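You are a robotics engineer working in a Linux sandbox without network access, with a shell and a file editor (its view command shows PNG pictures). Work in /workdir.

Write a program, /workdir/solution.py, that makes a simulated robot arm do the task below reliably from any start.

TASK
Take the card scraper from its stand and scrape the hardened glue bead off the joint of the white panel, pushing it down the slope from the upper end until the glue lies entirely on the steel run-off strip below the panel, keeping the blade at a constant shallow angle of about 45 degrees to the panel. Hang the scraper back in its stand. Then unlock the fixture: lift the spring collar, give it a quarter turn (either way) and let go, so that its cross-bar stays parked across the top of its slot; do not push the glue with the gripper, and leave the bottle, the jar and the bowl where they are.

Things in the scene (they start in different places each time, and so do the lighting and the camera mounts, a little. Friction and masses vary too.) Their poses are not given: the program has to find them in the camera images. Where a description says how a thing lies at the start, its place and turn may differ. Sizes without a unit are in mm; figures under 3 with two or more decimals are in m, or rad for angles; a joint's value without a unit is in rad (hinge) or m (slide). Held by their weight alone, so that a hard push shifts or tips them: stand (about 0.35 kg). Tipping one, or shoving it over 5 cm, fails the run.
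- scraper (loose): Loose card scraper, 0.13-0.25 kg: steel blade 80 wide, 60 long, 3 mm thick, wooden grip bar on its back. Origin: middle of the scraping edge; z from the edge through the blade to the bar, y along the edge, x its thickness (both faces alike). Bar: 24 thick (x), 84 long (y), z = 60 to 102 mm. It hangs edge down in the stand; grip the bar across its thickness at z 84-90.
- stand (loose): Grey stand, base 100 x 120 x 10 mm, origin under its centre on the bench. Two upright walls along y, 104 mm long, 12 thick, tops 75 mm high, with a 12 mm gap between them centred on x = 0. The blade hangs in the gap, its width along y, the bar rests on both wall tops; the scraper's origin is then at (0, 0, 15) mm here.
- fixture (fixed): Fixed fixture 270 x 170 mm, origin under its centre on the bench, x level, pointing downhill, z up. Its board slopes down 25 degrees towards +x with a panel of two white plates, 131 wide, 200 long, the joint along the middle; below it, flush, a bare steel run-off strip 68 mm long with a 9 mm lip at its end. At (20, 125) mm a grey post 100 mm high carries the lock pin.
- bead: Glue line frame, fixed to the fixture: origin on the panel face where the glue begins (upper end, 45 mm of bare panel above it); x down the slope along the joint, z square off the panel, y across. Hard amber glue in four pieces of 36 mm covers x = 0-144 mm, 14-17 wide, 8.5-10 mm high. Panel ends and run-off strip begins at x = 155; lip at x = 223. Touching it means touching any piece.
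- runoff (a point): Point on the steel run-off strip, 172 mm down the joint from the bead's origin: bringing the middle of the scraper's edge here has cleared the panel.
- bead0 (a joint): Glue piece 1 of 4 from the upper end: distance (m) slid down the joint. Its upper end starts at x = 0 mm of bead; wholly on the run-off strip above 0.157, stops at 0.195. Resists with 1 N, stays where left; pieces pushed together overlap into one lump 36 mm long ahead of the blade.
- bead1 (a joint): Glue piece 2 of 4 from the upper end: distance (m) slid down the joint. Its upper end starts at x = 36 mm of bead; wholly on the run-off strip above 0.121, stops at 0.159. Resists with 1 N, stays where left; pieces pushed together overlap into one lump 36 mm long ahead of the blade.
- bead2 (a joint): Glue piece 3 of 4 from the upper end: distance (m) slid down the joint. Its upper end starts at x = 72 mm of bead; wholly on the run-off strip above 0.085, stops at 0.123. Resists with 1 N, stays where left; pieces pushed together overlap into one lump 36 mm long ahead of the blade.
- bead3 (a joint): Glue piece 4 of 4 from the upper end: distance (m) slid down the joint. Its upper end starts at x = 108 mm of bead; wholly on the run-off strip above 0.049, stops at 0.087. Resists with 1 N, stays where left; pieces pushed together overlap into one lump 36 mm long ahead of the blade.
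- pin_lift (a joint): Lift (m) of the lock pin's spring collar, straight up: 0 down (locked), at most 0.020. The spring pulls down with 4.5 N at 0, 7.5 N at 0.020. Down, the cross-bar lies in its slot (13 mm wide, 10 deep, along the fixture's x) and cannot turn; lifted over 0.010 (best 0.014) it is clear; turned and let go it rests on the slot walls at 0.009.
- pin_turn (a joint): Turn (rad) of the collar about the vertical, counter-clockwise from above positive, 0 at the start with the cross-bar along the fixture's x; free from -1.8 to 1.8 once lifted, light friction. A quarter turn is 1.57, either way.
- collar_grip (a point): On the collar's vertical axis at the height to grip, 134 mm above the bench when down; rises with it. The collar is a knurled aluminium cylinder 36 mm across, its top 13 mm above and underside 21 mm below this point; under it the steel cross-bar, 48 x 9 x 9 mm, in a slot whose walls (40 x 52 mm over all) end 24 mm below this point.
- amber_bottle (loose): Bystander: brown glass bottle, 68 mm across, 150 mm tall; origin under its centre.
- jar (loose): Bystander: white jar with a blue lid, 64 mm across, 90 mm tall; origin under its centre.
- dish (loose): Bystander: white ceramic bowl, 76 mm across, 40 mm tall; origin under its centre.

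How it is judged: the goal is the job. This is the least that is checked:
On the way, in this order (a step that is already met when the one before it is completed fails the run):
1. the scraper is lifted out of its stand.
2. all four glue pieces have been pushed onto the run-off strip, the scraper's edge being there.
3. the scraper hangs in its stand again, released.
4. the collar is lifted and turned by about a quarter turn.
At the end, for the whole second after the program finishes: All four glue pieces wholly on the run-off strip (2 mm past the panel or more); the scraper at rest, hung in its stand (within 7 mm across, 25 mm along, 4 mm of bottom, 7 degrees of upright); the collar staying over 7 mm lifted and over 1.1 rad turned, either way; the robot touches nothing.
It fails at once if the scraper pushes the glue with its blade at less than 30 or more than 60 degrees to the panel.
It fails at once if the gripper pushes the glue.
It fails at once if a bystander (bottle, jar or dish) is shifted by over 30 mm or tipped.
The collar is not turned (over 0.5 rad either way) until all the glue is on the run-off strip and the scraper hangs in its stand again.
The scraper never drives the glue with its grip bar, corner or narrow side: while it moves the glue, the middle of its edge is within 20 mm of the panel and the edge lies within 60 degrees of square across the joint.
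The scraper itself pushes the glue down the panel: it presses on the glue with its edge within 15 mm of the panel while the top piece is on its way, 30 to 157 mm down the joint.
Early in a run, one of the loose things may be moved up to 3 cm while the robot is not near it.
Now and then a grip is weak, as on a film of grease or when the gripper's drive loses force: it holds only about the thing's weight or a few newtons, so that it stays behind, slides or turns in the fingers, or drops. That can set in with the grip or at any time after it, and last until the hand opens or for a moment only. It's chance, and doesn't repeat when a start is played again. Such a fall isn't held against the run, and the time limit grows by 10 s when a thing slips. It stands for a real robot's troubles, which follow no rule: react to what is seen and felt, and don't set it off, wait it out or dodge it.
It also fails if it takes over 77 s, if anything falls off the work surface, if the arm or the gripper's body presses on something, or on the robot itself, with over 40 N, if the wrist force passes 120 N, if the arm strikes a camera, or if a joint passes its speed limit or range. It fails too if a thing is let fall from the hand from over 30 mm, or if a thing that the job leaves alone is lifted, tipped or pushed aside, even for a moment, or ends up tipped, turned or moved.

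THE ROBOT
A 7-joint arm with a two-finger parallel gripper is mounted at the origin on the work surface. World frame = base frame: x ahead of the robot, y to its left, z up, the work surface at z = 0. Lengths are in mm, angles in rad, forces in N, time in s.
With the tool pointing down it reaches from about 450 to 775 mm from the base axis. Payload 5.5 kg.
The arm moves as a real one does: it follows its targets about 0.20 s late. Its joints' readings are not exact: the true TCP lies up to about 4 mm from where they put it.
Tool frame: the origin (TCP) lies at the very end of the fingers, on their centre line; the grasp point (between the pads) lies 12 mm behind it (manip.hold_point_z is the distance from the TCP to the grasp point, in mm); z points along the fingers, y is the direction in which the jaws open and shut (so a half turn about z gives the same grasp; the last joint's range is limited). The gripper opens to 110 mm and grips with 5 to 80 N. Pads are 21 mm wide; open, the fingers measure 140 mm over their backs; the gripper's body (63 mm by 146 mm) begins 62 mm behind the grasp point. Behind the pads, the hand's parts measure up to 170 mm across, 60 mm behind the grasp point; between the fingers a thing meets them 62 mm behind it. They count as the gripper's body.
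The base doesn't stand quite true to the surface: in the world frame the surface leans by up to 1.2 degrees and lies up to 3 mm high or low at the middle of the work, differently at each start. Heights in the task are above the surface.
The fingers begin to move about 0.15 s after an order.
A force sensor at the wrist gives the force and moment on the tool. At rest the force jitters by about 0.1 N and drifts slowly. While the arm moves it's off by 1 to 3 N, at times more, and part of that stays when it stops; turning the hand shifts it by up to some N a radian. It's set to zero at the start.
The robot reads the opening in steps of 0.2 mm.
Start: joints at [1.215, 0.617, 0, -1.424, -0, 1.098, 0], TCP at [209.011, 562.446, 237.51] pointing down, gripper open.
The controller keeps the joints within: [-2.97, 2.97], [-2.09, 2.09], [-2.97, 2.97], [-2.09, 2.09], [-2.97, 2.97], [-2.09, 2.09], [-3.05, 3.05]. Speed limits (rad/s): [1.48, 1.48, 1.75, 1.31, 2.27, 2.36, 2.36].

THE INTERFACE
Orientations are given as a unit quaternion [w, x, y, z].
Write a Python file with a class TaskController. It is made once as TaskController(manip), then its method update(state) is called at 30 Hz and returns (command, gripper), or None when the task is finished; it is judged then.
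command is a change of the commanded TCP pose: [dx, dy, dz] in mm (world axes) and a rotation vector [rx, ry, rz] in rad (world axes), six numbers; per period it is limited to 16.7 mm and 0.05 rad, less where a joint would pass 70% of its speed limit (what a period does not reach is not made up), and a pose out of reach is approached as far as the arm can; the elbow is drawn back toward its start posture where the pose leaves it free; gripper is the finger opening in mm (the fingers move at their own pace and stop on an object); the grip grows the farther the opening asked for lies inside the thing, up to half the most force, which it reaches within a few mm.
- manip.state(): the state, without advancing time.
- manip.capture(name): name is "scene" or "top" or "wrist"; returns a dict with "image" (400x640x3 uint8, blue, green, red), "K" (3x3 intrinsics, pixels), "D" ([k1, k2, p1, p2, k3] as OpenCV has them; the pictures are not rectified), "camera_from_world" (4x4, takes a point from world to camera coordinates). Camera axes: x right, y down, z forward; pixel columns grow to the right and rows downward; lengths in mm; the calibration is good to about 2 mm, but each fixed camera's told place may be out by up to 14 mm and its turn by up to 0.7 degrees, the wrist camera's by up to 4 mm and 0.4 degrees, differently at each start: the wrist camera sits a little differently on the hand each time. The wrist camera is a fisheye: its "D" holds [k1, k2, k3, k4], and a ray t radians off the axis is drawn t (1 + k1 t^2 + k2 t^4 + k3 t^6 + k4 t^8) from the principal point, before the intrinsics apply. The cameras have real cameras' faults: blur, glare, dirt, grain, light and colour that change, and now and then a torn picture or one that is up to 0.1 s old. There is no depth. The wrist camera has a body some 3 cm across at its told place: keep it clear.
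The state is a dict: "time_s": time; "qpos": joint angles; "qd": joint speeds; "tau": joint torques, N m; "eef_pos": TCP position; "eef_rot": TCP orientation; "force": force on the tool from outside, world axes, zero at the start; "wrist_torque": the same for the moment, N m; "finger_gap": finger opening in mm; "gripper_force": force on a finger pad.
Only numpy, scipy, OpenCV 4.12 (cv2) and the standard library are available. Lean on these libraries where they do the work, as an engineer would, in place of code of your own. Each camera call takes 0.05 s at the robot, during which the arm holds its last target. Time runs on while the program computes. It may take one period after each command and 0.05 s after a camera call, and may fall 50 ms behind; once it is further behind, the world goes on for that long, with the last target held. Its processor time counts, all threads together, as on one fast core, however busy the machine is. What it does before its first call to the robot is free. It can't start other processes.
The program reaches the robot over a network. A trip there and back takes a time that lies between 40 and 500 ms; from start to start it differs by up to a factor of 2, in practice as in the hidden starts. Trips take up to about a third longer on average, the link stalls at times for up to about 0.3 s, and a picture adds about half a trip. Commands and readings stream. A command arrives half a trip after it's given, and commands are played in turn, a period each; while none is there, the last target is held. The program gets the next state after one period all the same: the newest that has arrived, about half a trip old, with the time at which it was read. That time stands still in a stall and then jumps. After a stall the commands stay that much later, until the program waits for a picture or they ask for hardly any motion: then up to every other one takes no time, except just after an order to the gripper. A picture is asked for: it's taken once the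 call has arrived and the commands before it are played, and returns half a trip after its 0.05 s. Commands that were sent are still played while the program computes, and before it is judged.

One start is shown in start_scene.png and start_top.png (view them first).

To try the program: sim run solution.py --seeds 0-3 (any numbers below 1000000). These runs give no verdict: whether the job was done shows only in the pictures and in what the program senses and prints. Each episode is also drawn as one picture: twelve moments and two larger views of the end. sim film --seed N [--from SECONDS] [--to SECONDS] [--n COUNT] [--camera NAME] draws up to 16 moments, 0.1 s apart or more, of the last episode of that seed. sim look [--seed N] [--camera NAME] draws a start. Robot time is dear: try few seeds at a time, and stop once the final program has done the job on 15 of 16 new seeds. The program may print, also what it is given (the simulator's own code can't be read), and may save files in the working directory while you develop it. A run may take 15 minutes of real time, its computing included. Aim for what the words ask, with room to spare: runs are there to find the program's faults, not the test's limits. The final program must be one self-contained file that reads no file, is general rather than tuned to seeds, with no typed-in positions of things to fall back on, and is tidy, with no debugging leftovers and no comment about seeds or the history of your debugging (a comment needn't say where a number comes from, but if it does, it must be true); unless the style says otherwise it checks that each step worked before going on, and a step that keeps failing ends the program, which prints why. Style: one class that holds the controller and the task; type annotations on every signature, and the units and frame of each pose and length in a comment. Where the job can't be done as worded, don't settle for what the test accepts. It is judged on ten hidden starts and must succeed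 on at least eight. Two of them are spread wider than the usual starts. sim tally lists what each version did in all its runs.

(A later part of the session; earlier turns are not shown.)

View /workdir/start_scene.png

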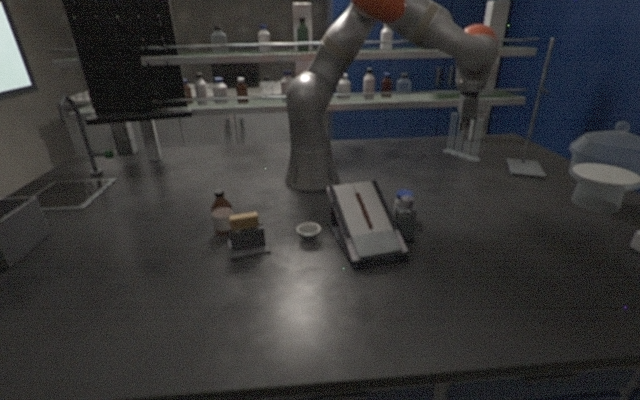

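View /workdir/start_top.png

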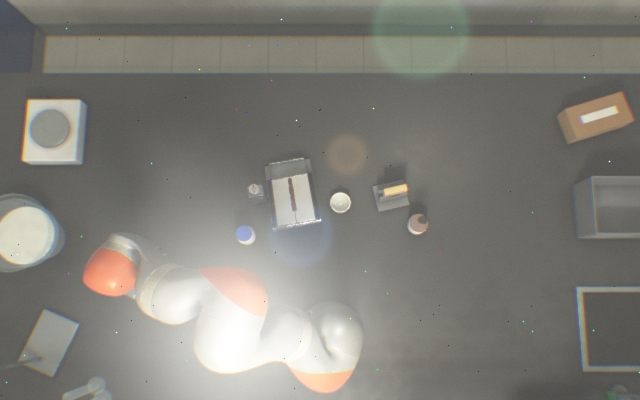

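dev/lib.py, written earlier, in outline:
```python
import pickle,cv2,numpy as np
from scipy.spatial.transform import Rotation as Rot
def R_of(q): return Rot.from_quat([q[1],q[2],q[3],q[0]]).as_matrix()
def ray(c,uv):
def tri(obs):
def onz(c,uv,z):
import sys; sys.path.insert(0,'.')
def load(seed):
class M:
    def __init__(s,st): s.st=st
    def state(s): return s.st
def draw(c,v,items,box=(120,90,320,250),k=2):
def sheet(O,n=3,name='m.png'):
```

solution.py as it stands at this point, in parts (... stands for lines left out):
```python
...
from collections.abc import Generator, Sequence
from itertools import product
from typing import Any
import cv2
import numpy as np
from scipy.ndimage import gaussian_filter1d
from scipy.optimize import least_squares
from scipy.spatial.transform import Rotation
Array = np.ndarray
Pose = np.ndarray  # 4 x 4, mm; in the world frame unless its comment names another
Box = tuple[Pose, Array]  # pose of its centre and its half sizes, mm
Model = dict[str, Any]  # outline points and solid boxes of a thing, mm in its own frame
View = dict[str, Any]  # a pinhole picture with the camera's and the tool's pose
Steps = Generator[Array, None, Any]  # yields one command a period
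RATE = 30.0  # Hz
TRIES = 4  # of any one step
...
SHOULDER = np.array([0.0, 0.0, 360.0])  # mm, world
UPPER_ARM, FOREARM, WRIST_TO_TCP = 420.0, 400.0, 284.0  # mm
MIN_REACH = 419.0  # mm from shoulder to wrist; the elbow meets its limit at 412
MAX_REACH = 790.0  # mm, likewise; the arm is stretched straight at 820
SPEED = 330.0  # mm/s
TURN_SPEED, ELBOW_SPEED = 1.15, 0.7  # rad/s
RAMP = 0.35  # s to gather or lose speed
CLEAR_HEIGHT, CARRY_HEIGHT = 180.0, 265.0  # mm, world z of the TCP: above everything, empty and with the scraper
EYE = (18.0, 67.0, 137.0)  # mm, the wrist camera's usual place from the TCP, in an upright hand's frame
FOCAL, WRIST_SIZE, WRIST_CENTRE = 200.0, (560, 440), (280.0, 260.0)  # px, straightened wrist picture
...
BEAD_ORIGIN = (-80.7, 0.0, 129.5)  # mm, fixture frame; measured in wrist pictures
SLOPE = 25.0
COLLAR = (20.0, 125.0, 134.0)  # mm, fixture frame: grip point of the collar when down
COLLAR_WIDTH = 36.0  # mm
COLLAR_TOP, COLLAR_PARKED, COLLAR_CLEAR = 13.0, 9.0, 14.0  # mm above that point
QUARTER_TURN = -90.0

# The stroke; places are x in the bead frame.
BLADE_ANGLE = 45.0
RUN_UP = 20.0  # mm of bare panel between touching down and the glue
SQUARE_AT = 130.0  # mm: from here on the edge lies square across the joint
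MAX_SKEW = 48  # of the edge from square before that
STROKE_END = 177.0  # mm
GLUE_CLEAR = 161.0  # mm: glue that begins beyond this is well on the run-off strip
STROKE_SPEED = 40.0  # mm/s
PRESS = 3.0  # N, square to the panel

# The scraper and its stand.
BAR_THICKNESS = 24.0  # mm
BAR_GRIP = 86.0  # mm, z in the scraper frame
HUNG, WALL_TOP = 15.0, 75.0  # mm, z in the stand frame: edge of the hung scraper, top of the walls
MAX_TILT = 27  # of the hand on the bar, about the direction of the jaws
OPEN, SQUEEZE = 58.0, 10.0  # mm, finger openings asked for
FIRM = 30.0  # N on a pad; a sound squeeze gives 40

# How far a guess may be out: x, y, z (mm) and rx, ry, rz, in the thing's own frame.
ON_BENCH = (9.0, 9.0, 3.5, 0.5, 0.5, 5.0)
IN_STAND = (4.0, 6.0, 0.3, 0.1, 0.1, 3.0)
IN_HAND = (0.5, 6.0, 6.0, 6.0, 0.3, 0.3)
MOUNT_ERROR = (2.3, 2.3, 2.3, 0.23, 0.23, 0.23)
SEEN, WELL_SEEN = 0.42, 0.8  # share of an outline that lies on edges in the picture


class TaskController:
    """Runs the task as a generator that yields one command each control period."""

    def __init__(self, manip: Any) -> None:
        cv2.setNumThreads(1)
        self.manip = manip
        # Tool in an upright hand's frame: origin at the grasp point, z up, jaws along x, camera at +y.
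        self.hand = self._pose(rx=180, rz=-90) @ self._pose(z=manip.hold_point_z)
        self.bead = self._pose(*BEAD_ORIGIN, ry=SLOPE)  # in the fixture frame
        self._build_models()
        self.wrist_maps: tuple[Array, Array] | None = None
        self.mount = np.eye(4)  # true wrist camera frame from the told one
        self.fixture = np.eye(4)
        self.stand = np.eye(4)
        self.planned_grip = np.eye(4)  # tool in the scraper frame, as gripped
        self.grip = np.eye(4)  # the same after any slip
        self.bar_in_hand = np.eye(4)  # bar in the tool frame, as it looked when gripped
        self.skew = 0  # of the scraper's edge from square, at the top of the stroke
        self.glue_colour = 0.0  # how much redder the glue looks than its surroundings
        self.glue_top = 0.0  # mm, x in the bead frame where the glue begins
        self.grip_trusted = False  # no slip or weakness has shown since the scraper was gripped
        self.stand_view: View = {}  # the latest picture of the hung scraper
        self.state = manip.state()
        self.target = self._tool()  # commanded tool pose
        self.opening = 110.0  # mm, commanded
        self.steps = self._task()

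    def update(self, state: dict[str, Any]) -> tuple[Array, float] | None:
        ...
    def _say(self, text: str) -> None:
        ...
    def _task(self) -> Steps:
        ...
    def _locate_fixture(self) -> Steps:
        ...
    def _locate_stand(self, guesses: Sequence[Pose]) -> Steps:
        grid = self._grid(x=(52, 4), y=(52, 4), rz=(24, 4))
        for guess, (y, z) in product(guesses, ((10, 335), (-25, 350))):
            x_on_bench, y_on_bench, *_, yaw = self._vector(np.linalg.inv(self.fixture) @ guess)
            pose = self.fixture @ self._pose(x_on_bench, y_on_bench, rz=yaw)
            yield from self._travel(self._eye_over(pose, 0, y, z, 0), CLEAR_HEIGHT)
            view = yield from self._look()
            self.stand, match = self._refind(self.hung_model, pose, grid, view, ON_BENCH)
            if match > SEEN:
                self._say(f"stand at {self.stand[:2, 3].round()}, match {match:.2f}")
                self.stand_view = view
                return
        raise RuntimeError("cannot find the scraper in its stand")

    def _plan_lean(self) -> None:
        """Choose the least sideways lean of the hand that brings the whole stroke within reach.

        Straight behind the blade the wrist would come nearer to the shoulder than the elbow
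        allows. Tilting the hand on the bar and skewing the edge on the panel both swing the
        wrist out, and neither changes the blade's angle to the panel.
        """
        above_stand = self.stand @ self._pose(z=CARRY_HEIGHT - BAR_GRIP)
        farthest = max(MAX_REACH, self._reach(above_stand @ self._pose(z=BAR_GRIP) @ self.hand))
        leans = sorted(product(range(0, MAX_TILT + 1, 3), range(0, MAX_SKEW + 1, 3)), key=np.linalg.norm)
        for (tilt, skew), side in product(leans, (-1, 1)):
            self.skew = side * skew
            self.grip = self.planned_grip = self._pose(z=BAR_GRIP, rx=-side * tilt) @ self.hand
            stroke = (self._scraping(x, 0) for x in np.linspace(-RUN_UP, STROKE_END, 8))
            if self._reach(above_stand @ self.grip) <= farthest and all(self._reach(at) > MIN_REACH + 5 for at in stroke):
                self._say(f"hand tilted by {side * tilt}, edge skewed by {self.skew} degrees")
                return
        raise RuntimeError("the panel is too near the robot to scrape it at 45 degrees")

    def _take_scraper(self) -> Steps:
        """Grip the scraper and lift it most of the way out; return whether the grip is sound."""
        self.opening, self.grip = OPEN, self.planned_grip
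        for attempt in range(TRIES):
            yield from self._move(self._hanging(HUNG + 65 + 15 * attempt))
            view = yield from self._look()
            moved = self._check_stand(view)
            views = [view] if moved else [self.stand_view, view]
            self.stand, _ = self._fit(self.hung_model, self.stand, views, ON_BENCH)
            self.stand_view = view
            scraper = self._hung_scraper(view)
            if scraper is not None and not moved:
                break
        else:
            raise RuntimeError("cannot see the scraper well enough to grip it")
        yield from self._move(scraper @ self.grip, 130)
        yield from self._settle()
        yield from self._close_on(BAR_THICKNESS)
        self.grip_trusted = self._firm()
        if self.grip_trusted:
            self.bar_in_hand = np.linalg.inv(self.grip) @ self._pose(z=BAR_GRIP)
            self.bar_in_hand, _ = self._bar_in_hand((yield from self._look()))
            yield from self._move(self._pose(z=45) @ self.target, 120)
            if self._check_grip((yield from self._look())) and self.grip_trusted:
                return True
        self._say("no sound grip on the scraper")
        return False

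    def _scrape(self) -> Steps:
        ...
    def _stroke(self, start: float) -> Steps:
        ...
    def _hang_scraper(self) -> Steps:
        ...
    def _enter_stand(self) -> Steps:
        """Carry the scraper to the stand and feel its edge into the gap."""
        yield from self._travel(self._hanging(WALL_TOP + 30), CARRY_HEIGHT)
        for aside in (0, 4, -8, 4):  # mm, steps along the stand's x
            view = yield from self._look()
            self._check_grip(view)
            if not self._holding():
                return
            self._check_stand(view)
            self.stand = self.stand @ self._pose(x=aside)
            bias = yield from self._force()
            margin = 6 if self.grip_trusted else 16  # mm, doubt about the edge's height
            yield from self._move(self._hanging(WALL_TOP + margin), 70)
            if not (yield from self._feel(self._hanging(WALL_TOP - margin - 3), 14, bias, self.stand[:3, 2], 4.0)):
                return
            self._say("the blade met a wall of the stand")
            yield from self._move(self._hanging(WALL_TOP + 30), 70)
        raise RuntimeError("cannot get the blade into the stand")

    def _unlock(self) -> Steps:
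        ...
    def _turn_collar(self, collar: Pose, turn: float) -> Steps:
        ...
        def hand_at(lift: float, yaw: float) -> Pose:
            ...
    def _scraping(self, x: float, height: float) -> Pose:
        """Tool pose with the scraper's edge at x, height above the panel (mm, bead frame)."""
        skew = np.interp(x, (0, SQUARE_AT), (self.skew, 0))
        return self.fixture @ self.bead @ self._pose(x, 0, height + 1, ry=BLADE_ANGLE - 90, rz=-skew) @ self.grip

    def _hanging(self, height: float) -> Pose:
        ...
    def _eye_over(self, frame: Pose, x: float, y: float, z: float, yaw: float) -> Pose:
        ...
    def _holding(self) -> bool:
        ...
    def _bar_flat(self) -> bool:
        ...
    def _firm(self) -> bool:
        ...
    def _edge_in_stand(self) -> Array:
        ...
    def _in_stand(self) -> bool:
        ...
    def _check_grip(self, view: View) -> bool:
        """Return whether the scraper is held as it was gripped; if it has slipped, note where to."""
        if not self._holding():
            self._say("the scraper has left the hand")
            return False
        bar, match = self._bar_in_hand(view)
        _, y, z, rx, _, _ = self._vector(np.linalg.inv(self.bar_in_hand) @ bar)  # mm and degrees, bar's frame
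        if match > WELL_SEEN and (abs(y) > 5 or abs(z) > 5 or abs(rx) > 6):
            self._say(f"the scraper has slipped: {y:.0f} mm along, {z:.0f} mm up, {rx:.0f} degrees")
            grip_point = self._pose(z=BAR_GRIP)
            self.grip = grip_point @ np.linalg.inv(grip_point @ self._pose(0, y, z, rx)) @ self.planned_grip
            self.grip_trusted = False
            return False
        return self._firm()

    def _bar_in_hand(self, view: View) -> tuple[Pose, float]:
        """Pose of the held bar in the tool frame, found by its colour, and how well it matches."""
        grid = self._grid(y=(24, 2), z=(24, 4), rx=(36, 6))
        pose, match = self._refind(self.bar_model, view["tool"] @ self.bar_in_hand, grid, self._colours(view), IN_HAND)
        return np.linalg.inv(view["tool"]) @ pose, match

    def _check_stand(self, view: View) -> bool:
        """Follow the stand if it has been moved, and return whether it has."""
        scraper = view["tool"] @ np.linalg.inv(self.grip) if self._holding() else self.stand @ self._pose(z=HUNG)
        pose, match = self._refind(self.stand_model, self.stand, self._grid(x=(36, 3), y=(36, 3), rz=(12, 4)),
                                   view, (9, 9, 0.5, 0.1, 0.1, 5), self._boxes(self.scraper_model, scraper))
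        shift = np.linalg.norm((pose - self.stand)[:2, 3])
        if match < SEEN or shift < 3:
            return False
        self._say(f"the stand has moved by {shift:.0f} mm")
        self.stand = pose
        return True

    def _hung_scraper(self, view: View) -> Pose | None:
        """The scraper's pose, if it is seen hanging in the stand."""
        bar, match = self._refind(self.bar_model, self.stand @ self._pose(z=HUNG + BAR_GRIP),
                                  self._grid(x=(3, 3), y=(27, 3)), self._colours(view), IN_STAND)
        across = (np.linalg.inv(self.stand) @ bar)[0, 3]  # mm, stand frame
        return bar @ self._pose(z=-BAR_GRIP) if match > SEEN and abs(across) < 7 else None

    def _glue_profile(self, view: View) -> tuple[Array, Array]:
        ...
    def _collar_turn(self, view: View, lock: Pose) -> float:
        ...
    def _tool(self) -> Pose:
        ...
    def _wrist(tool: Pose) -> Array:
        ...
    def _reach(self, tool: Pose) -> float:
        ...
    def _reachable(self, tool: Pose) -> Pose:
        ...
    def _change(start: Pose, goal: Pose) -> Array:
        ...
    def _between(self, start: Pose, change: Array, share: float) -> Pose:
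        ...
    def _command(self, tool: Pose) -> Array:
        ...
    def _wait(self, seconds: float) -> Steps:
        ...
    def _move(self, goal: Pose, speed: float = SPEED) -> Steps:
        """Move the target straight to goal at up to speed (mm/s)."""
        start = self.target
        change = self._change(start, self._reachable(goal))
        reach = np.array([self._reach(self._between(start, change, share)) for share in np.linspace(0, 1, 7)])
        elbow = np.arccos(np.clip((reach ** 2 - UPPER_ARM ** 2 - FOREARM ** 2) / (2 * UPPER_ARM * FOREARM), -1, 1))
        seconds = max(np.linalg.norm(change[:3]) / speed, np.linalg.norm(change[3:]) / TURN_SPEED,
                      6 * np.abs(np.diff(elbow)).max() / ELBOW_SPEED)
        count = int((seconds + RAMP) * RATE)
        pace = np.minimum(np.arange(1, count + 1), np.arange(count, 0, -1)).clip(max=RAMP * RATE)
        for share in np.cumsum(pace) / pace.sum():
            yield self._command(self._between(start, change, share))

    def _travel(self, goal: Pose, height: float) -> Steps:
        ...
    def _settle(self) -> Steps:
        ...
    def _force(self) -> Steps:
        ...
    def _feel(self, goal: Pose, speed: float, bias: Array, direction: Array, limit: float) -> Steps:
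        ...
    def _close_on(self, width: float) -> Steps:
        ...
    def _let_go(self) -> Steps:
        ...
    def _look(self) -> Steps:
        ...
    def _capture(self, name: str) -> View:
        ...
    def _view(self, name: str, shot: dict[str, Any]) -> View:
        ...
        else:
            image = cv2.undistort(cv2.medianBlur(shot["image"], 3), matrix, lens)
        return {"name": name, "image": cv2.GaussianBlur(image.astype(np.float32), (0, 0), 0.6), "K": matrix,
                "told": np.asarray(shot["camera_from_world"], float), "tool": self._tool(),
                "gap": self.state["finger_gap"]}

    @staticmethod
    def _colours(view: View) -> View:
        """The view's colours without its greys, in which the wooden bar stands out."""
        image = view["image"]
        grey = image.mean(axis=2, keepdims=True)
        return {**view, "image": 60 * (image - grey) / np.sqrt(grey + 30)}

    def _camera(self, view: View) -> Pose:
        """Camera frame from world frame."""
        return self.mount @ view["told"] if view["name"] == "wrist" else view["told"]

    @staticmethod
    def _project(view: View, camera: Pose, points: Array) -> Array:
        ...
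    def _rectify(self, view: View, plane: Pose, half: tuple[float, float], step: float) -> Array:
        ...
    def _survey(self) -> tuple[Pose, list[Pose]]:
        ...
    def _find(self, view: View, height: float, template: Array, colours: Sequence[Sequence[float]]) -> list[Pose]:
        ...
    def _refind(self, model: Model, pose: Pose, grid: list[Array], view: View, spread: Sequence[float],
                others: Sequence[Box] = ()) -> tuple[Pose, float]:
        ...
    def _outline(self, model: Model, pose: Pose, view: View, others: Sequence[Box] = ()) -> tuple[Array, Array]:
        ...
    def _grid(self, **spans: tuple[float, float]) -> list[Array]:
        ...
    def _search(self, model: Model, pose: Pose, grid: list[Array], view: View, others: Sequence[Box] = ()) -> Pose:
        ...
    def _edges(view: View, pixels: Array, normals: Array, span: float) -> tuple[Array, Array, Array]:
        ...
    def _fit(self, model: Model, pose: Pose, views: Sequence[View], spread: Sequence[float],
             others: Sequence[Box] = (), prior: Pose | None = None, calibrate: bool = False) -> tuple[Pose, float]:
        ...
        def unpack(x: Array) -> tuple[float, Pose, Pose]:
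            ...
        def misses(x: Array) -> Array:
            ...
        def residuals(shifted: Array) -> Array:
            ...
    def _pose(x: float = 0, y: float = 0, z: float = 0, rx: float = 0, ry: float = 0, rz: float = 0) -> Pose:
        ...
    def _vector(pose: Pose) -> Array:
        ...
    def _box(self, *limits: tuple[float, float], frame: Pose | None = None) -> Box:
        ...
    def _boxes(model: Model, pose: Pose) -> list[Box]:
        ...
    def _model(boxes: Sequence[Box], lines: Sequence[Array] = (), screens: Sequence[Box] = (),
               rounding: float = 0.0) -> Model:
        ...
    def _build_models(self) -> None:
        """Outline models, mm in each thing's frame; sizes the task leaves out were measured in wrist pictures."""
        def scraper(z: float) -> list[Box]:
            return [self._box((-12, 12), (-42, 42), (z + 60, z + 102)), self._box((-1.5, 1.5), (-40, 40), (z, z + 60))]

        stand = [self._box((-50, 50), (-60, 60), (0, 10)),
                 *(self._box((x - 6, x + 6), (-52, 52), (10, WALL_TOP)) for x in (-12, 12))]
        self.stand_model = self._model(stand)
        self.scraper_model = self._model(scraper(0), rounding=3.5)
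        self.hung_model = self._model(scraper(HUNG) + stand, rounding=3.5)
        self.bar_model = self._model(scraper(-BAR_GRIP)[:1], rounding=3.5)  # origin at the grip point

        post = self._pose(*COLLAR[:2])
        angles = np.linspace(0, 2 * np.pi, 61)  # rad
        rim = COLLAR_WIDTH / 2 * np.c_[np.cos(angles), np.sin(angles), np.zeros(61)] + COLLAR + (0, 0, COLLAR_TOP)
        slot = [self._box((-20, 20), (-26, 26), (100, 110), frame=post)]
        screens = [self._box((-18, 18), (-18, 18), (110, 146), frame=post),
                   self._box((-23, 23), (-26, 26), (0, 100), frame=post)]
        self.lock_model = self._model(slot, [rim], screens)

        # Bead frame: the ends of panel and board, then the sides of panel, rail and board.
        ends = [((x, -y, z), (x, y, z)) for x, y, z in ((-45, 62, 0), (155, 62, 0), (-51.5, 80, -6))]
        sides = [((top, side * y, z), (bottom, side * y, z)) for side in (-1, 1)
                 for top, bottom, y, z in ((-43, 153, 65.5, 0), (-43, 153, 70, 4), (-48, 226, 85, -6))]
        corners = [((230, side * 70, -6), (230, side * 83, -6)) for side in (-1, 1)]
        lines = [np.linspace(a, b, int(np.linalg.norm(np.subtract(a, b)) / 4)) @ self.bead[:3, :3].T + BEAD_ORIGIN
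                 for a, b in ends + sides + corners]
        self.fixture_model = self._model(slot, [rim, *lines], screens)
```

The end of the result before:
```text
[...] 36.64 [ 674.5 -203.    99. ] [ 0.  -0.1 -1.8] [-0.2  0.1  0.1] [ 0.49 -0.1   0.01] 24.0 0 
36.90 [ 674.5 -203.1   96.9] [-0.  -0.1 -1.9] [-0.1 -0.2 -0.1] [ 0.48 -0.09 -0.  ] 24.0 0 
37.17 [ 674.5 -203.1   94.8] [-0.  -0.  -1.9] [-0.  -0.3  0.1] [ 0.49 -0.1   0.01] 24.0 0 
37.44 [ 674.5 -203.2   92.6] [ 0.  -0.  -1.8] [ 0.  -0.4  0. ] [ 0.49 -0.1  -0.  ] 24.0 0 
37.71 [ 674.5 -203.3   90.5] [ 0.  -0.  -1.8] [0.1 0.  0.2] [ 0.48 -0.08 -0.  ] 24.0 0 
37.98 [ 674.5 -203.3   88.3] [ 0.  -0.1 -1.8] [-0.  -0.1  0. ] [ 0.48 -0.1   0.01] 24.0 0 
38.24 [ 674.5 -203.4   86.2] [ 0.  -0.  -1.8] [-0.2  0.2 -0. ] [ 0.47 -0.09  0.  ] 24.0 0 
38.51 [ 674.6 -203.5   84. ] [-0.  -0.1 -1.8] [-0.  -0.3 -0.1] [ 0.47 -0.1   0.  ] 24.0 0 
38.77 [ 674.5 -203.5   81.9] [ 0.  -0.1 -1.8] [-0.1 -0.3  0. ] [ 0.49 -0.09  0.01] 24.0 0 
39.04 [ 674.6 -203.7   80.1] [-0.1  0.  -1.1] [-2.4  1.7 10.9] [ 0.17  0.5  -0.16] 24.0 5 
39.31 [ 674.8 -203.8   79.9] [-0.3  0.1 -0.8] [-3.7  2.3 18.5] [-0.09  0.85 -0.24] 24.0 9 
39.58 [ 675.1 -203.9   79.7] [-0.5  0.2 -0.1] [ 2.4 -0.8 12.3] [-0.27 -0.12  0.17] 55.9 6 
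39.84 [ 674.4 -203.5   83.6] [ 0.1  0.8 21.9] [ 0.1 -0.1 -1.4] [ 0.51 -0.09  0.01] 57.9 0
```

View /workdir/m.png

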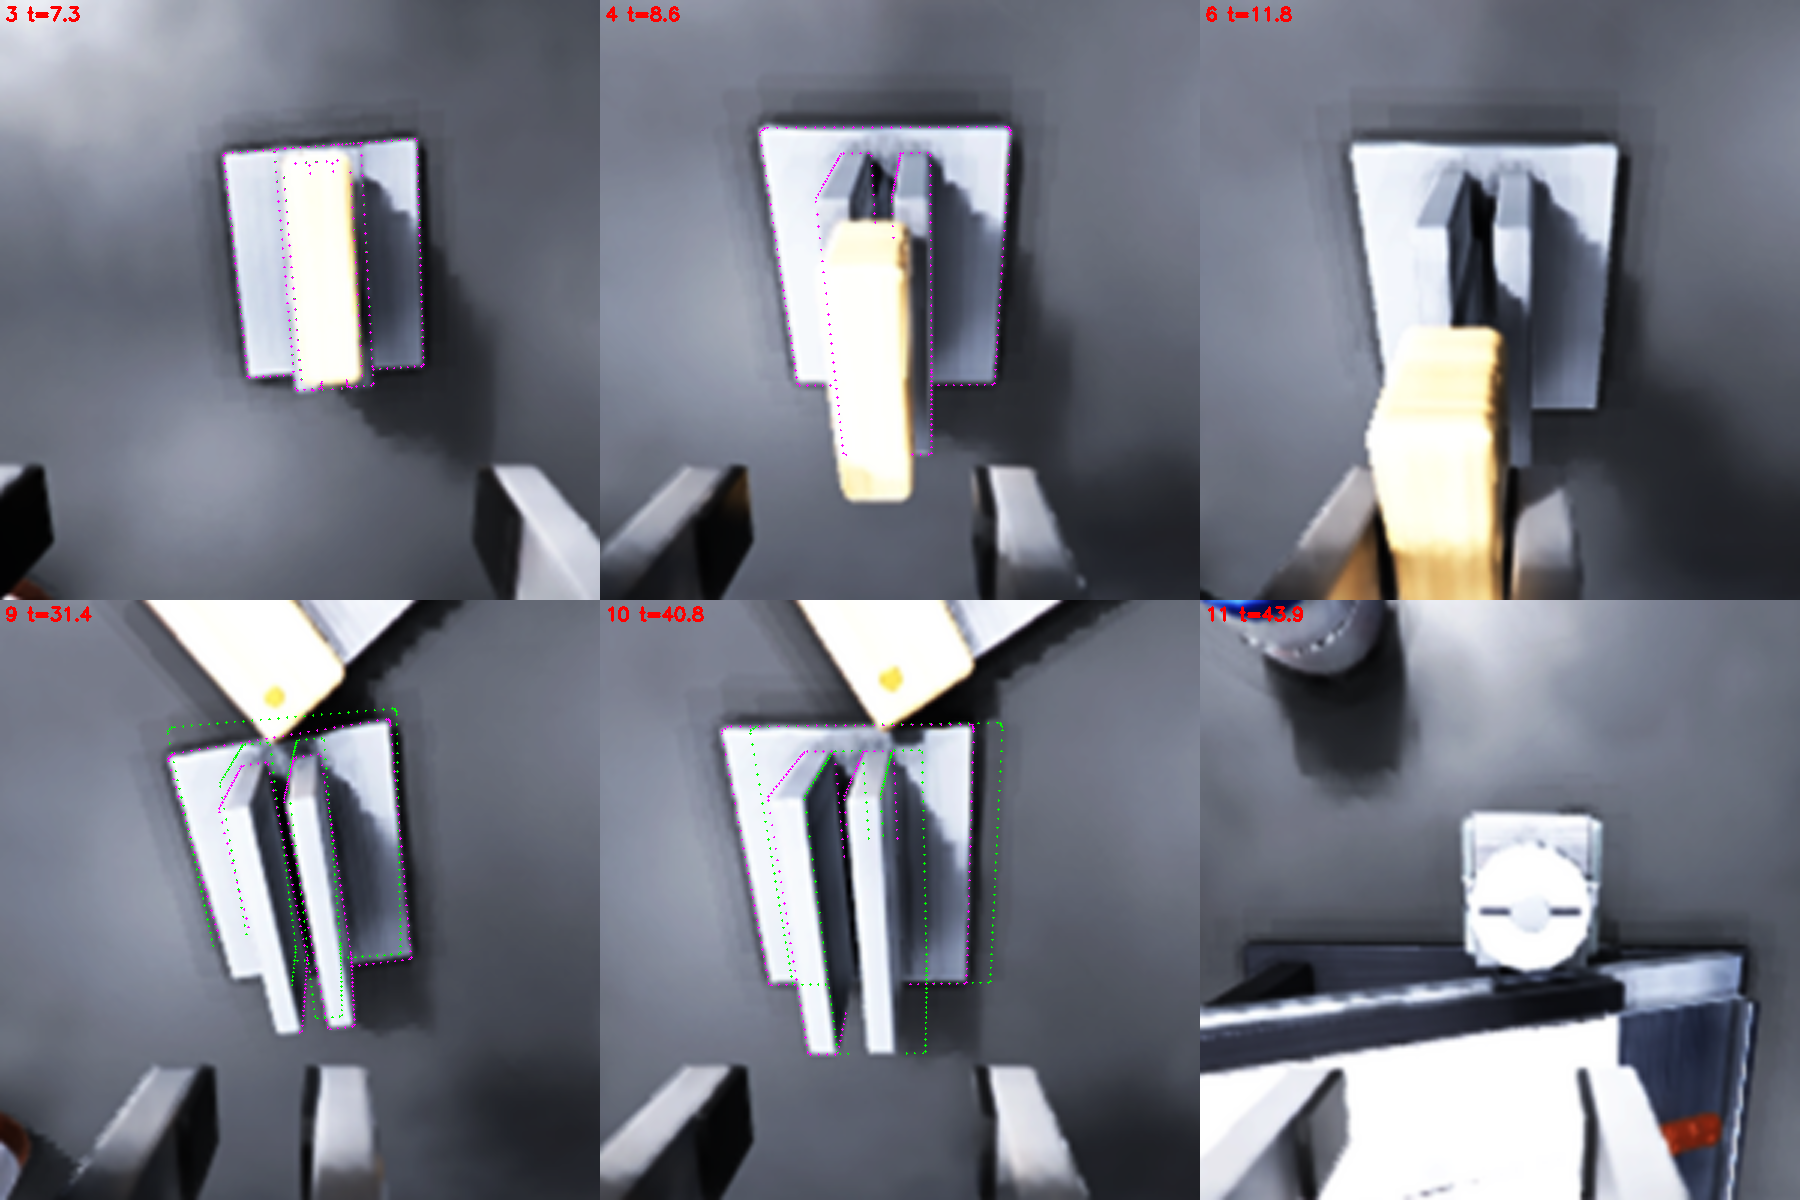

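```bash
cd /workdir; python3 - <<'E'
s=open('solution.py').read()
def rep(a,b,n=1):
    global s
    assert s.count(a)==n,(a,s.count(a)); s=s.replace(a,b)
a=s.index("    def _colours"); b=s.index("    def _camera(self")
s=s[:a]+'''    def _warmth(view: View) -> View:
        """The view with only what is warmer in colour than the bench, such as the wooden bar."""
        image = view["image"]
        warmth = 45 * (image[..., 2] - image[..., 0]) / np.sqrt(image.mean(axis=2) + 30)
        warmth = np.maximum(warmth, max(float(np.median(warmth[::8, ::8])), 0.0))
        return {**view, "image": cv2.cvtColor(warmth / 1.7, cv2.COLOR_GRAY2BGR)}

'''+s[b:]
s=s.replace("self._colours(","self._warmth(")
rep('''        if not self._holding():
            self._say("the scraper has left the hand")
            return False
        bar, match = self._bar_in_hand(view)
''','''        bar, match = self._bar_in_hand(view)
        if not self._holding() or match < SEEN and self.state["gripper_force"] < 0.5:
            self._say("the scraper has left the hand")
            self.opening = OPEN
            return False
''')
rep('''        count = int((seconds + RAMP) * RATE)
''','''        ramp = 2 * RAMP if self._bar_flat() and not self.grip_trusted else RAMP  # a weak grip bears little jolting
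        count = int((seconds + ramp) * RATE)
''')
rep("clip(max=RAMP * RATE)","clip(max=ramp * RATE)")
# lean plan
rep("BLADE_ANGLE = 45.0\n","BLADE_ANGLES = (45, 49)  # to the panel; the second only if the first is out of reach\n")
rep("SQUARE_AT = 130.0  # mm: from here on the edge lies square across the joint\nMAX_SKEW = 48  # of the edge from square before that\n","MAX_SKEW = 45  # of the edge from square across the joint; it unwinds during the stroke\n")
rep("        self.skew = 0  #","        self.blade_angle = BLADE_ANGLES[0]\n        self.skew = 0  #")
rep("np.interp(x, (0, SQUARE_AT), (self.skew, 0))","np.interp(x, (0, STROKE_END), (self.skew, 0))")
rep("ry=BLADE_ANGLE - 90","ry=self.blade_angle - 90")
rep('''        for (tilt, skew), side in product(leans, (-1, 1)):
            self.skew = side * skew
''','''        for angle, (tilt, skew), side in product(BLADE_ANGLES, leans, (-1, 1)):
            self.blade_angle, self.skew = angle, side * skew
''')
rep('''f"hand tilted by {side * tilt}, edge skewed by {self.skew} degrees"''','''f"blade at {angle}, hand tilted by {side * tilt}, edge skewed by {self.skew} degrees"''')
rep("to scrape it at 45 degrees","to scrape it at about 45 degrees")
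open('solution.py','w').write(s)
E
cat > dev/t11.py <<'E'
from lib import *
import solution
from itertools import product
c=solution.TaskController(M([r for r in load(14) if r[0]=='st'][0][1])); c.stand=c._pose(600,200)
g=lambda *r:np.array(list(product(*[np.linspace(a,b,9) for a,b in r])))
pts=np.vstack([g((-32,32),(-85,85),(-160,-72)),g((-82,-52),(-33,-3),(-152,-122)),g((-11,11),(-30,30),(-72,0))])
for r in (520,490,475,460,445,430):
  for yaw in (-1,1):
    c.fixture=c._pose(r,0,rz=yaw)
    try: c._plan_lean()
    except RuntimeError as e: print(r,e); continue
    dc=ds=999
    for x in np.arange(-20,180,4):
        T=np.linalg.inv(c.fixture)@c._scraping(x,-3); p=pts@T[:3,:3].T+T[:3,3]
        dc=min(dc,np.linalg.norm(np.maximum(abs(p-[20,125,73])-[26,26,74],0),axis=1).min()); o=abs(p[:,1])>100
        if o.any(): ds=min(ds,p[o,2].min())
    print('      ',r,'post',round(dc),'beside',round(ds))
for seed in [*range(0,27),34,37]:
    L=load(seed); c=solution.TaskController(M([r for r in L if r[0]=='st'][0][1])); V=views(c,L); F=[r for r in L if r[0]=='fit']; c.mount=F[-1][7]; out=[]
    ids=[4]+({26:[13,14],37:[10],34:[max(V)-1,max(V)],24:[9,10,16],15:[],17:[],0:[]}.get(seed,[10]))
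    for i in ids:
        c.stand=[r for r in F if r[1] in('hung_model','stand_model') and r[3][-1]<=i][-1][6][0]
        q,m=c._refind(c.bar_model,c.stand@c._pose(z=101),c._grid(x=(3,3),y=(27,3)),c._warmth(V[i]),solution.IN_STAND); out+=[c._vector(np.linalg.inv(c.stand)@q)[:2].round(1),round(m,2)]
        if i==4: q4=q
    c.bar_in_hand=np.linalg.inv(V[5]['tool'])@q4; c.bar_in_hand,m=c._bar_in_hand(V[5]); out.append('|')
    for i in (6,7,8,9):
        if i in V and 20<V[i]['gap']<30: b,m=c._bar_in_hand(V[i]); out+=[c._vector(np.linalg.inv(c.bar_in_hand)@b)[1:4].round().astype(int),round(m,2)]
    print(seed,*out)
E
python3 dev/t11.py
```

```text
  0.0 s  blade at 45, hand tilted by 24, edge skewed by 24 degrees
       520 post 46 beside 193
  0.0 s  blade at 45, hand tilted by -24, edge skewed by -24 degrees
       520 post 84 beside 193
  0.0 s  blade at 45, hand tilted by 21, edge skewed by 33 degrees
       490 post 47 beside 181
  0.0 s  blade at 45, hand tilted by -21, edge skewed by -33 degrees
       490 post 84 beside 181
  0.0 s  blade at 45, hand tilted by 21, edge skewed by 36 degrees
       475 post 46 beside 177
  0.0 s  blade at 45, hand tilted by -21, edge skewed by -36 degrees
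       475 post 84 beside 177
  0.0 s  blade at 45, hand tilted by 27, edge skewed by 36 degrees
       460 post 40 beside 169
  0.0 s  blade at 45, hand tilted by -27, edge skewed by -36 degrees
       460 post 84 beside 169
  0.0 s  blade at 45, hand tilted by 27, edge skewed by 39 degrees
       445 post 39 beside 166
  0.0 s  blade at 45, hand tilted by -27, edge skewed by -39 degrees
       445 post 84 beside 166
  0.0 s  blade at 49, hand tilted by 27, edge skewed by 39 degrees
       430 post 40 beside 175
  0.0 s  blade at 49, hand tilted by -27, edge skewed by -39 degrees
       430 post 84 beside 175
0 [-0.3  2.4] 0.66 | [ 1  1 -1] 0.67 [ 1 -1 -2] 0.78 [ 1 -2  2] 0.76
1 [ 0.  -0.3] 0.93 [0.6 0. ] 0.96 | [0 0 1] 0.92 [0 2 0] 1.0 [0 1 1] 1.0 [0 1 0] 0.86
2 [-0.2 -0.2] 0.94 [ 0.2 -0.1] 0.92 | [0 0 0] 1.0 [ 0 -1 -1] 0.97 [ 0 -2  0] 0.93 [0 0 0] 1.0
3 [-0.2 -0.5] 1.0 [ 0.1 -0.7] 1.0 | [0 1 0] 1.0 [0 1 1] 0.89 [0 1 1] 0.97 [ 1  1 -1] 1.0
4 [-0.2  0.6] 1.0 [0.3 1.5] 1.0 | [0 0 1] 0.97 [-1  0  0] 0.89 [0 1 1] 0.91 [0 1 0] 0.97
5 [0.2 0.5] 0.97 [ 0.2 -0. ] 0.97 | [0 1 0] 1.0 [-1 -1  0] 0.76 [ 0  0 -1] 0.91 [ 0  0 -1] 0.97
6 [ 0.4 -5.5] 0.98 [1.5 1.9] 0.98 | [ 0 -1  0] 0.91 [ 0 -2 -1] 0.97 [0 0 1] 0.8 [ 0  1 -1] 0.91
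7 [-0.6 -0.3] 0.99 [-1.4 -0.2] 0.97 | [ 0 -1  0] 0.89 [-1 -2  1] 0.75 [-1 -2  0] 0.78 [ 0 -1 -1] 0.89
8 [-0.6 -0.6] 0.93 [-1.1 -1.1] 0.91 | [0 0 0] 0.9 [0 0 3] 1.0 [ 0 -1  1] 0.94 [ 0  0 -1] 0.9
9 [0.1 0.4] 0.93 [-0.7 -0. ] 0.9 | [-1 -1  0] 0.77 [ 0  0 -1] 0.72 [0 0 0] 0.97 [ 0 -1  0] 0.81
10 [-0.   0.2] 0.94 [-0.  -0.1] 0.96 | [1 1 0] 0.97 [0 1 0] 0.97 [0 1 1] 0.97 [1 1 0] 1.0
11 [-0.  -0.3] 0.99 [ 0.3 -0.3] 1.0 | [ 0 -1  0] 0.94 [ 0  0 -1] 0.94 [ 0  0 -3] 0.97 [ 0  0 -1] 0.94
12 [-0.4 -6.4] 1.0 [ 0.2 -0.8] 1.0 | [0 0 1] 1.0 [0 0 0] 0.94 [ 1  0 -1] 1.0 [0 0 0] 1.0
13 [ 0.1 -0.3] 0.99 [ 0.5 -0.8] 1.0 | [0 0 0] 1.0 [-1 -1  1] 0.91 [0 0 0] 1.0 [0 1 0] 1.0
14 [-0.3  1.3] 0.96 [0.  1.1] 0.93 | [0 0 2] 0.94 [0 2 1] 0.7 [1 1 0] 0.65 [0 1 2] 0.76
15 [-0.7  1.6] 1.0 | [ 0 -1  0] 0.91 [-1  0  0] 0.84
16 [-0.4 -0.8] 1.0 [0.3 1.3] 1.0 | [ 0 -2 -1] 0.97 [-1 -4  0] 0.84 [ 0 -9 -1] 0.92 [  0 -10  -1] 0.97
17 [-0.1 -0.4] 1.0 | [ 0 -1  0] 1.0 [ 0 -4  0] 0.77 [0 2 0] 1.0 [0 0 0] 1.0
18 [-0.  -0.8] 1.0 [ 0.3 -0. ] 1.0 | [0 0 1] 1.0 [0 0 0] 0.89 [ 1  1 -1] 0.95 [0 1 0] 1.0
19 [-0.6  3.7] 0.91 [-0.   0.3] 0.93 | [0 0 0] 0.97 [ 0 -1  0] 0.9 [1 1 0] 0.89 [0 1 0] 1.0
20 [0.6 0.2] 0.96 [0.2 0.4] 0.96 | [0 0 0] 1.0 [ 0 -1  0] 0.83 [1 0 0] 0.97 [ 0  1 -1] 1.0
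21 [-0.4 -0.7] 1.0 [-0.   0.1] 0.96 | [0 0 0] 1.0 [0 0 0] 1.0 [1 0 3] 1.0 [0 0 1] 1.0
22 [-0.1  0. ] 1.0 [0.1 0.6] 1.0 | [0 0 0] 1.0 [ 0 -1 -1] 0.83 [1 1 0] 0.97 [0 0 0] 0.97
23 [-0.5 -0.2] 0.88 [-0.5  0.2] 0.91 | [ 0 -1  0] 1.0 [0 1 0] 0.81 [ 1  1 -1] 0.92 [ 0  0 -1] 1.0
24 [-0.2 -1.1] 0.79 [1.2 4. ] 0.59 [ 1.1 -0.8] 0.68 [ 0.3 -4. ] 0.65 | [ 1  1 -3] 0.45 [-4 -4 21] 0.72 [-2  1  5] 0.59
25 [-0.4  2.6] 0.96 [ 0.2 -0.4] 0.99 | [0 0 1] 1.0 [0 1 1] 0.83 [1 0 1] 0.97 [0 0 1] 1.0
26 [-0.2 -0.6] 0.97 [0. 0.] 0.0 [0. 0.] 0.0 | [0 0 0] 0.65
34 [-0.2  1.1] 0.89 [-0.  0.] 0.0 [0. 0.] 0.0 | [0 0 0] 0.97
37 [-0.7  4.1] 0.6 [ 0. -0.] 0.0 | [-2 -4  1] 0.64 [-3 -4  0] 0.67 [0 0 0] 0.0 [0 0 0] 0.0
```

```bash
cd /workdir; python3 - <<'E'
s=open('solution.py').read()
def rep(a,b,n=1):
    global s
    assert s.count(a)==n,(a,s.count(a)); s=s.replace(a,b)
rep("SEEN, WELL_SEEN = 0.42, 0.8  # share of an outline that lies on edges in the picture","\n# Share of an outline that must lie on edges in the picture.\nSEEN = 0.42\nBAR_THERE, BAR_SURE = 0.25, 0.8  # on edges of warm colour: to count as present, to believe a slip")
rep("match > WELL_SEEN","match > BAR_SURE")
rep("match < SEEN and self.state","match < BAR_THERE and self.state")
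rep("if match > SEEN and abs(across) < 7","if match > BAR_THERE and abs(across) < 7")
rep("        self.scraper_model = self._model(scraper(0), rounding=3.5)\n","        self.scraper_model = self._model(scraper(0), rounding=3.5)\n")
open('solution.py','w').write(s)
E
awk 'length>120{print FILENAME": "FNR": "length}' solution.py; sed -n 22,345p solution.py
```

```text
solution.py: 192: 122
Box = tuple[Pose, Array]  # pose of its centre and its half sizes, mm
Model = dict[str, Any]  # outline points and solid boxes of a thing, mm in its own frame
View = dict[str, Any]  # a pinhole picture with the camera's and the tool's pose
Steps = Generator[Array, None, Any]  # yields one command a period

RATE = 30.0  # Hz
TRIES = 4  # of any one step

# The arm.
SHOULDER = np.array([0.0, 0.0, 360.0])  # mm, world
UPPER_ARM, FOREARM, WRIST_TO_TCP = 420.0, 400.0, 284.0  # mm
MIN_REACH = 419.0  # mm from shoulder to wrist; the elbow meets its limit at 412
MAX_REACH = 790.0  # mm, likewise; the arm is stretched straight at 820
SPEED = 330.0  # mm/s
TURN_SPEED, ELBOW_SPEED = 1.15, 0.7  # rad/s
RAMP = 0.35  # s to gather or lose speed
CLEAR_HEIGHT, CARRY_HEIGHT = 180.0, 265.0  # mm, world z of the TCP: above everything, empty and with the scraper
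EYE = (18.0, 67.0, 137.0)  # mm, the wrist camera's usual place from the TCP, in an upright hand's frame
FOCAL, WRIST_SIZE, WRIST_CENTRE = 200.0, (560, 440), (280.0, 260.0)  # px, straightened wrist picture

# The fixture.
BEAD_ORIGIN = (-80.7, 0.0, 129.5)  # mm, fixture frame; measured in wrist pictures
SLOPE = 25.0
COLLAR = (20.0, 125.0, 134.0)  # mm, fixture frame: grip point of the collar when down
COLLAR_WIDTH = 36.0  # mm
COLLAR_TOP, COLLAR_PARKED, COLLAR_CLEAR = 13.0, 9.0, 14.0  # mm above that point
QUARTER_TURN = -90.0

# The stroke; places are x in the bead frame.
BLADE_ANGLES = (45, 49)  # to the panel; the second only if the first is out of reach
RUN_UP = 20.0  # mm of bare panel between touching down and the glue
MAX_SKEW = 45  # of the edge from square across the joint; it unwinds during the stroke
STROKE_END = 177.0  # mm
GLUE_CLEAR = 161.0  # mm: glue that begins beyond this is well on the run-off strip
STROKE_SPEED = 40.0  # mm/s
PRESS = 3.0  # N, square to the panel

# The scraper and its stand.
BAR_THICKNESS = 24.0  # mm
BAR_GRIP = 86.0  # mm, z in the scraper frame
HUNG, WALL_TOP = 15.0, 75.0  # mm, z in the stand frame: edge of the hung scraper, top of the walls
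MAX_TILT = 27  # of the hand on the bar, about the direction of the jaws
OPEN, SQUEEZE = 58.0, 10.0  # mm, finger openings asked for
FIRM = 30.0  # N on a pad; a sound squeeze gives 40

# How far a guess may be out: x, y, z (mm) and rx, ry, rz, in the thing's own frame.
ON_BENCH = (9.0, 9.0, 3.5, 0.5, 0.5, 5.0)
IN_STAND = (4.0, 6.0, 0.3, 0.1, 0.1, 3.0)
IN_HAND = (0.5, 6.0, 6.0, 6.0, 0.3, 0.3)
MOUNT_ERROR = (2.3, 2.3, 2.3, 0.23, 0.23, 0.23)

# Share of an outline that must lie on edges in the picture.
SEEN = 0.42
BAR_THERE, BAR_SURE = 0.25, 0.8  # on edges of warm colour: to count as present, to believe a slip


class TaskController:
    """Runs the task as a generator that yields one command each control period."""

    def __init__(self, manip: Any) -> None:
        cv2.setNumThreads(1)
        self.manip = manip
        # Tool in an upright hand's frame: origin at the grasp point, z up, jaws along x, camera at +y.
        self.hand = self._pose(rx=180, rz=-90) @ self._pose(z=manip.hold_point_z)
        self.bead = self._pose(*BEAD_ORIGIN, ry=SLOPE)  # in the fixture frame
        self._build_models()
        self.wrist_maps: tuple[Array, Array] | None = None
        self.mount = np.eye(4)  # true wrist camera frame from the told one
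        self.fixture = np.eye(4)
        self.stand = np.eye(4)
        self.planned_grip = np.eye(4)  # tool in the scraper frame, as gripped
        self.grip = np.eye(4)  # the same after any slip
        self.bar_in_hand = np.eye(4)  # bar in the tool frame, as it looked when gripped
        self.blade_angle = BLADE_ANGLES[0]
        self.skew = 0  # of the scraper's edge from square, at the top of the stroke
        self.glue_colour = 0.0  # how much redder the glue looks than its surroundings
        self.glue_top = 0.0  # mm, x in the bead frame where the glue begins
        self.grip_trusted = False  # no slip or weakness has shown since the scraper was gripped
        self.stand_view: View = {}  # the latest picture of the hung scraper
        self.state = manip.state()
        self.target = self._tool()  # commanded tool pose
        self.opening = 110.0  # mm, commanded
        self.steps = self._task()

    def update(self, state: dict[str, Any]) -> tuple[Array, float] | None:
        self.state = state
        self.grip_trusted &= self._firm()
        try:
            return next(self.steps), self.opening
        except StopIteration:
            return None
        except RuntimeError as error:
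            self._say(f"giving up: {error}")
            return None

    def _say(self, text: str) -> None:
        print(f"{self.state['time_s']:5.1f} s  {text}")

    # ------------------------------------------------------------------ the task

    def _task(self) -> Steps:
        stands = yield from self._locate_fixture()
        yield from self._locate_stand(stands)
        self._plan_lean()
        for _ in range(TRIES):
            if (yield from self._take_scraper()):
                yield from self._scrape()
            yield from self._hang_scraper()
            if self.glue_top > GLUE_CLEAR:
                yield from self._unlock()
                return
        raise RuntimeError("the glue is still on the panel")

    def _locate_fixture(self) -> Steps:
        """Find the fixture and return likely poses of the stand.

        Two wrist views a quarter turn apart also show how the camera sits on the hand.
        """
        home = self.target
        for _ in range(TRIES):
            self.mount = np.eye(4)
            guess, stands = self._survey()
            yield from self._travel(self._eye_over(guess, 10, 20, 370, -80), CLEAR_HEIGHT)
            first = yield from self._look()
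            pose = self._search(self.fixture_model, guess, self._grid(x=(48, 4), y=(48, 4), rz=(9, 3)), first)
            pose, _ = self._fit(self.fixture_model, pose, [first], (9, 9, 4, 1, 1, 5))
            yield from self._move(self._eye_over(pose, 0, 60, 340, 5))
            second = yield from self._look()
            level = self._pose(*pose[:2, 3], rz=self._vector(pose)[5])
            self.fixture, match = self._fit(self.fixture_model, pose, [first, second], (9, 9, 3, 0.7, 0.7, 5),
                                            prior=level, calibrate=True)
            places, redness = self._glue_profile(second)
            self.glue_colour = float(np.median(redness[(places > 5) & (places < 140)]))
            if match > SEEN and self.glue_colour > 0.01:
                self._say(f"fixture at {self.fixture[:2, 3].round()}, match {match:.2f}")
                shift = self._pose(*(self.fixture - guess)[:2, 3])  # the top camera's error
                return [shift @ stand for stand in stands]
            self._say(f"no clear view of the fixture, match {match:.2f}")
            yield from self._travel(home, CLEAR_HEIGHT)
            yield from self._settle()
        raise RuntimeError("cannot find the fixture")

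    def _locate_stand(self, guesses: Sequence[Pose]) -> Steps:
        grid = self._grid(x=(52, 4), y=(52, 4), rz=(24, 4))
        for guess, (y, z) in product(guesses, ((10, 335), (-25, 350))):
            x_on_bench, y_on_bench, *_, yaw = self._vector(np.linalg.inv(self.fixture) @ guess)
            pose = self.fixture @ self._pose(x_on_bench, y_on_bench, rz=yaw)
            yield from self._travel(self._eye_over(pose, 0, y, z, 0), CLEAR_HEIGHT)
            view = yield from self._look()
            self.stand, match = self._refind(self.hung_model, pose, grid, view, ON_BENCH)
            if match > SEEN:
                self._say(f"stand at {self.stand[:2, 3].round()}, match {match:.2f}")
                self.stand_view = view
                return
        raise RuntimeError("cannot find the scraper in its stand")

    def _plan_lean(self) -> None:
        """Choose the least sideways lean of the hand that brings the whole stroke within reach.

        Straight behind the blade the wrist would come nearer to the shoulder than the elbow
        allows. Tilting the hand on the bar and skewing the edge on the panel both swing the
        wrist out, and neither changes the blade's angle to the panel.
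        """
        above_stand = self.stand @ self._pose(z=CARRY_HEIGHT - BAR_GRIP)
        farthest = max(MAX_REACH, self._reach(above_stand @ self._pose(z=BAR_GRIP) @ self.hand))
        leans = sorted(product(range(0, MAX_TILT + 1, 3), range(0, MAX_SKEW + 1, 3)), key=np.linalg.norm)
        for angle, (tilt, skew), side in product(BLADE_ANGLES, leans, (-1, 1)):
            self.blade_angle, self.skew = angle, side * skew
            self.grip = self.planned_grip = self._pose(z=BAR_GRIP, rx=-side * tilt) @ self.hand
            stroke = (self._scraping(x, 0) for x in np.linspace(-RUN_UP, STROKE_END, 8))
            if self._reach(above_stand @ self.grip) <= farthest and all(self._reach(at) > MIN_REACH + 5 for at in stroke):
                self._say(f"blade at {angle}, hand tilted by {side * tilt}, edge skewed by {self.skew} degrees")
                return
        raise RuntimeError("the panel is too near the robot to scrape it at about 45 degrees")

    def _take_scraper(self) -> Steps:
        """Grip the scraper and lift it most of the way out; return whether the grip is sound."""
        self.opening, self.grip = OPEN, self.planned_grip
        for attempt in range(TRIES):
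            yield from self._move(self._hanging(HUNG + 65 + 15 * attempt))
            view = yield from self._look()
            moved = self._check_stand(view)
            views = [view] if moved else [self.stand_view, view]
            self.stand, _ = self._fit(self.hung_model, self.stand, views, ON_BENCH)
            self.stand_view = view
            scraper = self._hung_scraper(view)
            if scraper is not None and not moved:
                break
        else:
            raise RuntimeError("cannot see the scraper well enough to grip it")
        yield from self._move(scraper @ self.grip, 130)
        yield from self._settle()
        yield from self._close_on(BAR_THICKNESS)
        self.grip_trusted = self._firm()
        if self.grip_trusted:
            self.bar_in_hand = np.linalg.inv(self.grip) @ self._pose(z=BAR_GRIP)
            self.bar_in_hand, _ = self._bar_in_hand((yield from self._look()))
            yield from self._move(self._pose(z=45) @ self.target, 120)
            if self._check_grip((yield from self._look())) and self.grip_trusted:
                return True
        self._say("no sound grip on the scraper")
        return False

    def _scrape(self) -> Steps:
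        """Make strokes until the glue is on the strip or the grip needs renewing."""
        for _ in range(2):
            start = max(self.glue_top, 0) - RUN_UP
            yield from self._travel(self._scraping(start, 14), CARRY_HEIGHT)
            if not self._check_grip((yield from self._look())):
                return
            if not (yield from self._stroke(start)):
                return
            yield from self._travel(self._eye_over(self.fixture, 30, -45, 410, 0), CARRY_HEIGHT)
            view = yield from self._look()
            places, redness = self._glue_profile(view)
            glue = places[redness > 0.35 * self.glue_colour]
            if len(glue):
                self.glue_top = float(glue[0])
            self._say(f"the glue begins at {self.glue_top:.0f} mm")
            if not self._check_grip(view) or self.glue_top > GLUE_CLEAR:
                return

    def _stroke(self, start: float) -> Steps:
        """Touch the panel at start (mm, x in the bead frame) and push down it with a light press.

        Return whether the blade met the panel.
        """
        normal = (self.fixture @ self.bead)[:3, 2]
        bias = yield from self._force()
        for height, speed in ((7, 15), (-7, 6)):  # mm, mm/s
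            if (yield from self._feel(self._scraping(start, height), speed, bias, normal, 2.0)):
                break
        else:
            self._say("the blade does not meet the panel")
            self.grip_trusted = False
            return False
        level = height = normal @ (self.target - self._scraping(start, 0))[:3, 3]  # mm, z in the bead frame
        yield from self._wait(0.4)
        end = STROKE_END - level  # a blade that has slid down in the fingers also lies that much farther ahead
        for x in np.arange(start, end, STROKE_SPEED / RATE):
            force = self.state["force"] - bias
            if not self._bar_flat() or np.linalg.norm(force) > 30:
                self._say("stroke broken off: the grip gives way or the blade is caught")
                yield self._command(self._tool())
                return True
            rise = np.clip(0.25 * (force @ normal - PRESS), -1.5, 4)  # mm/s
            height = np.clip(height + rise / RATE, level - 5, level + 4)
            yield self._command(self._scraping(x, height))
        yield from self._wait(0.4)
        yield from self._move(self._scraping(end - 8, height + 3), 60)
        return True

    def _hang_scraper(self) -> Steps:
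        """Put the scraper back, let go and see that it hangs."""
        if self._holding():
            if not self._in_stand():
                yield from self._enter_stand()
            up = self.stand[:3, 2]
            bias = yield from self._force()
            legs = ((6, 60), (1.5, 9), (-5, 2.5)) if self.grip_trusted else ((16, 50), (-12, 8))
            for above, speed in legs:  # mm above the hung place, mm/s
                if self._edge_in_stand()[2] < HUNG + above:
                    continue
                if (yield from self._feel(self._hanging(HUNG + above), speed, bias, up, 3.5)):
                    break
            yield from self._wait(0.3)
        yield from self._let_go()
        self.grip = self.planned_grip
        if not self._in_stand():
            yield from self._travel(self._hanging(HUNG + 65), CLEAR_HEIGHT)
        for place in (self._hanging(HUNG + 65), self._eye_over(self.stand, 0, 10, 335, 0)):
            yield from self._move(place, 200)
            self.stand_view = yield from self._look()
            self._check_stand(self.stand_view)
            scraper = self._hung_scraper(self.stand_view)
            if scraper is not None:
                offset = (np.linalg.inv(self.stand) @ scraper)[:2, 3]  # mm, stand frame
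                self._say(f"the scraper hangs {offset.round(1)} mm off centre")
                return
        raise RuntimeError("the scraper has fallen and does not hang in its stand")

    def _enter_stand(self) -> Steps:
        """Carry the scraper to the stand and feel its edge into the gap."""
        yield from self._travel(self._hanging(WALL_TOP + 30), CARRY_HEIGHT)
        for aside in (0, 4, -8, 4):  # mm, steps along the stand's x
            view = yield from self._look()
            self._check_grip(view)
            if not self._holding():
                return
            self._check_stand(view)
            self.stand = self.stand @ self._pose(x=aside)
            bias = yield from self._force()
            margin = 6 if self.grip_trusted else 16  # mm, doubt about the edge's height
            yield from self._move(self._hanging(WALL_TOP + margin), 70)
            if not (yield from self._feel(self._hanging(WALL_TOP - margin - 3), 14, bias, self.stand[:3, 2], 4.0)):
                return
            self._say("the blade met a wall of the stand")
            yield from self._move(self._hanging(WALL_TOP + 30), 70)
        raise RuntimeError("cannot get the blade into the stand")

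    def _unlock(self) -> Steps:
        self.opening = OPEN
        lock, turn = self.fixture, 0.0
        for attempt in range(TRIES + 1):
            above = self._eye_over(lock @ self._pose(*COLLAR), 0, 22, 185, turn if attempt == 0 else QUARTER_TURN)
            yield from self._travel(above, CLEAR_HEIGHT)
            view = yield from self._look()
            if attempt == 0:
                pose, match = self._fit(self.lock_model, lock, [view], (3, 3, 1, 0.05, 0.05, 0.05))
                lock = pose if match > SEEN else lock
            else:
                turn = self._collar_turn(view, lock)
                self._say(f"the collar is turned by {turn:.0f} degrees")
                if abs(turn - QUARTER_TURN) < 15:
                    return
            if attempt < TRIES:
                yield from self._turn_collar(lock @ self._pose(*COLLAR), turn)
        raise RuntimeError("the collar does not stay turned")

    def _turn_collar(self, collar: Pose, turn: float) -> Steps:
        """Lift the collar, now at this turn, and park it a quarter turn round; collar is its grip point when down."""
        def hand_at(lift: float, yaw: float) -> Pose:
            return collar @ self._pose(z=lift, rz=yaw) @ self.hand
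```

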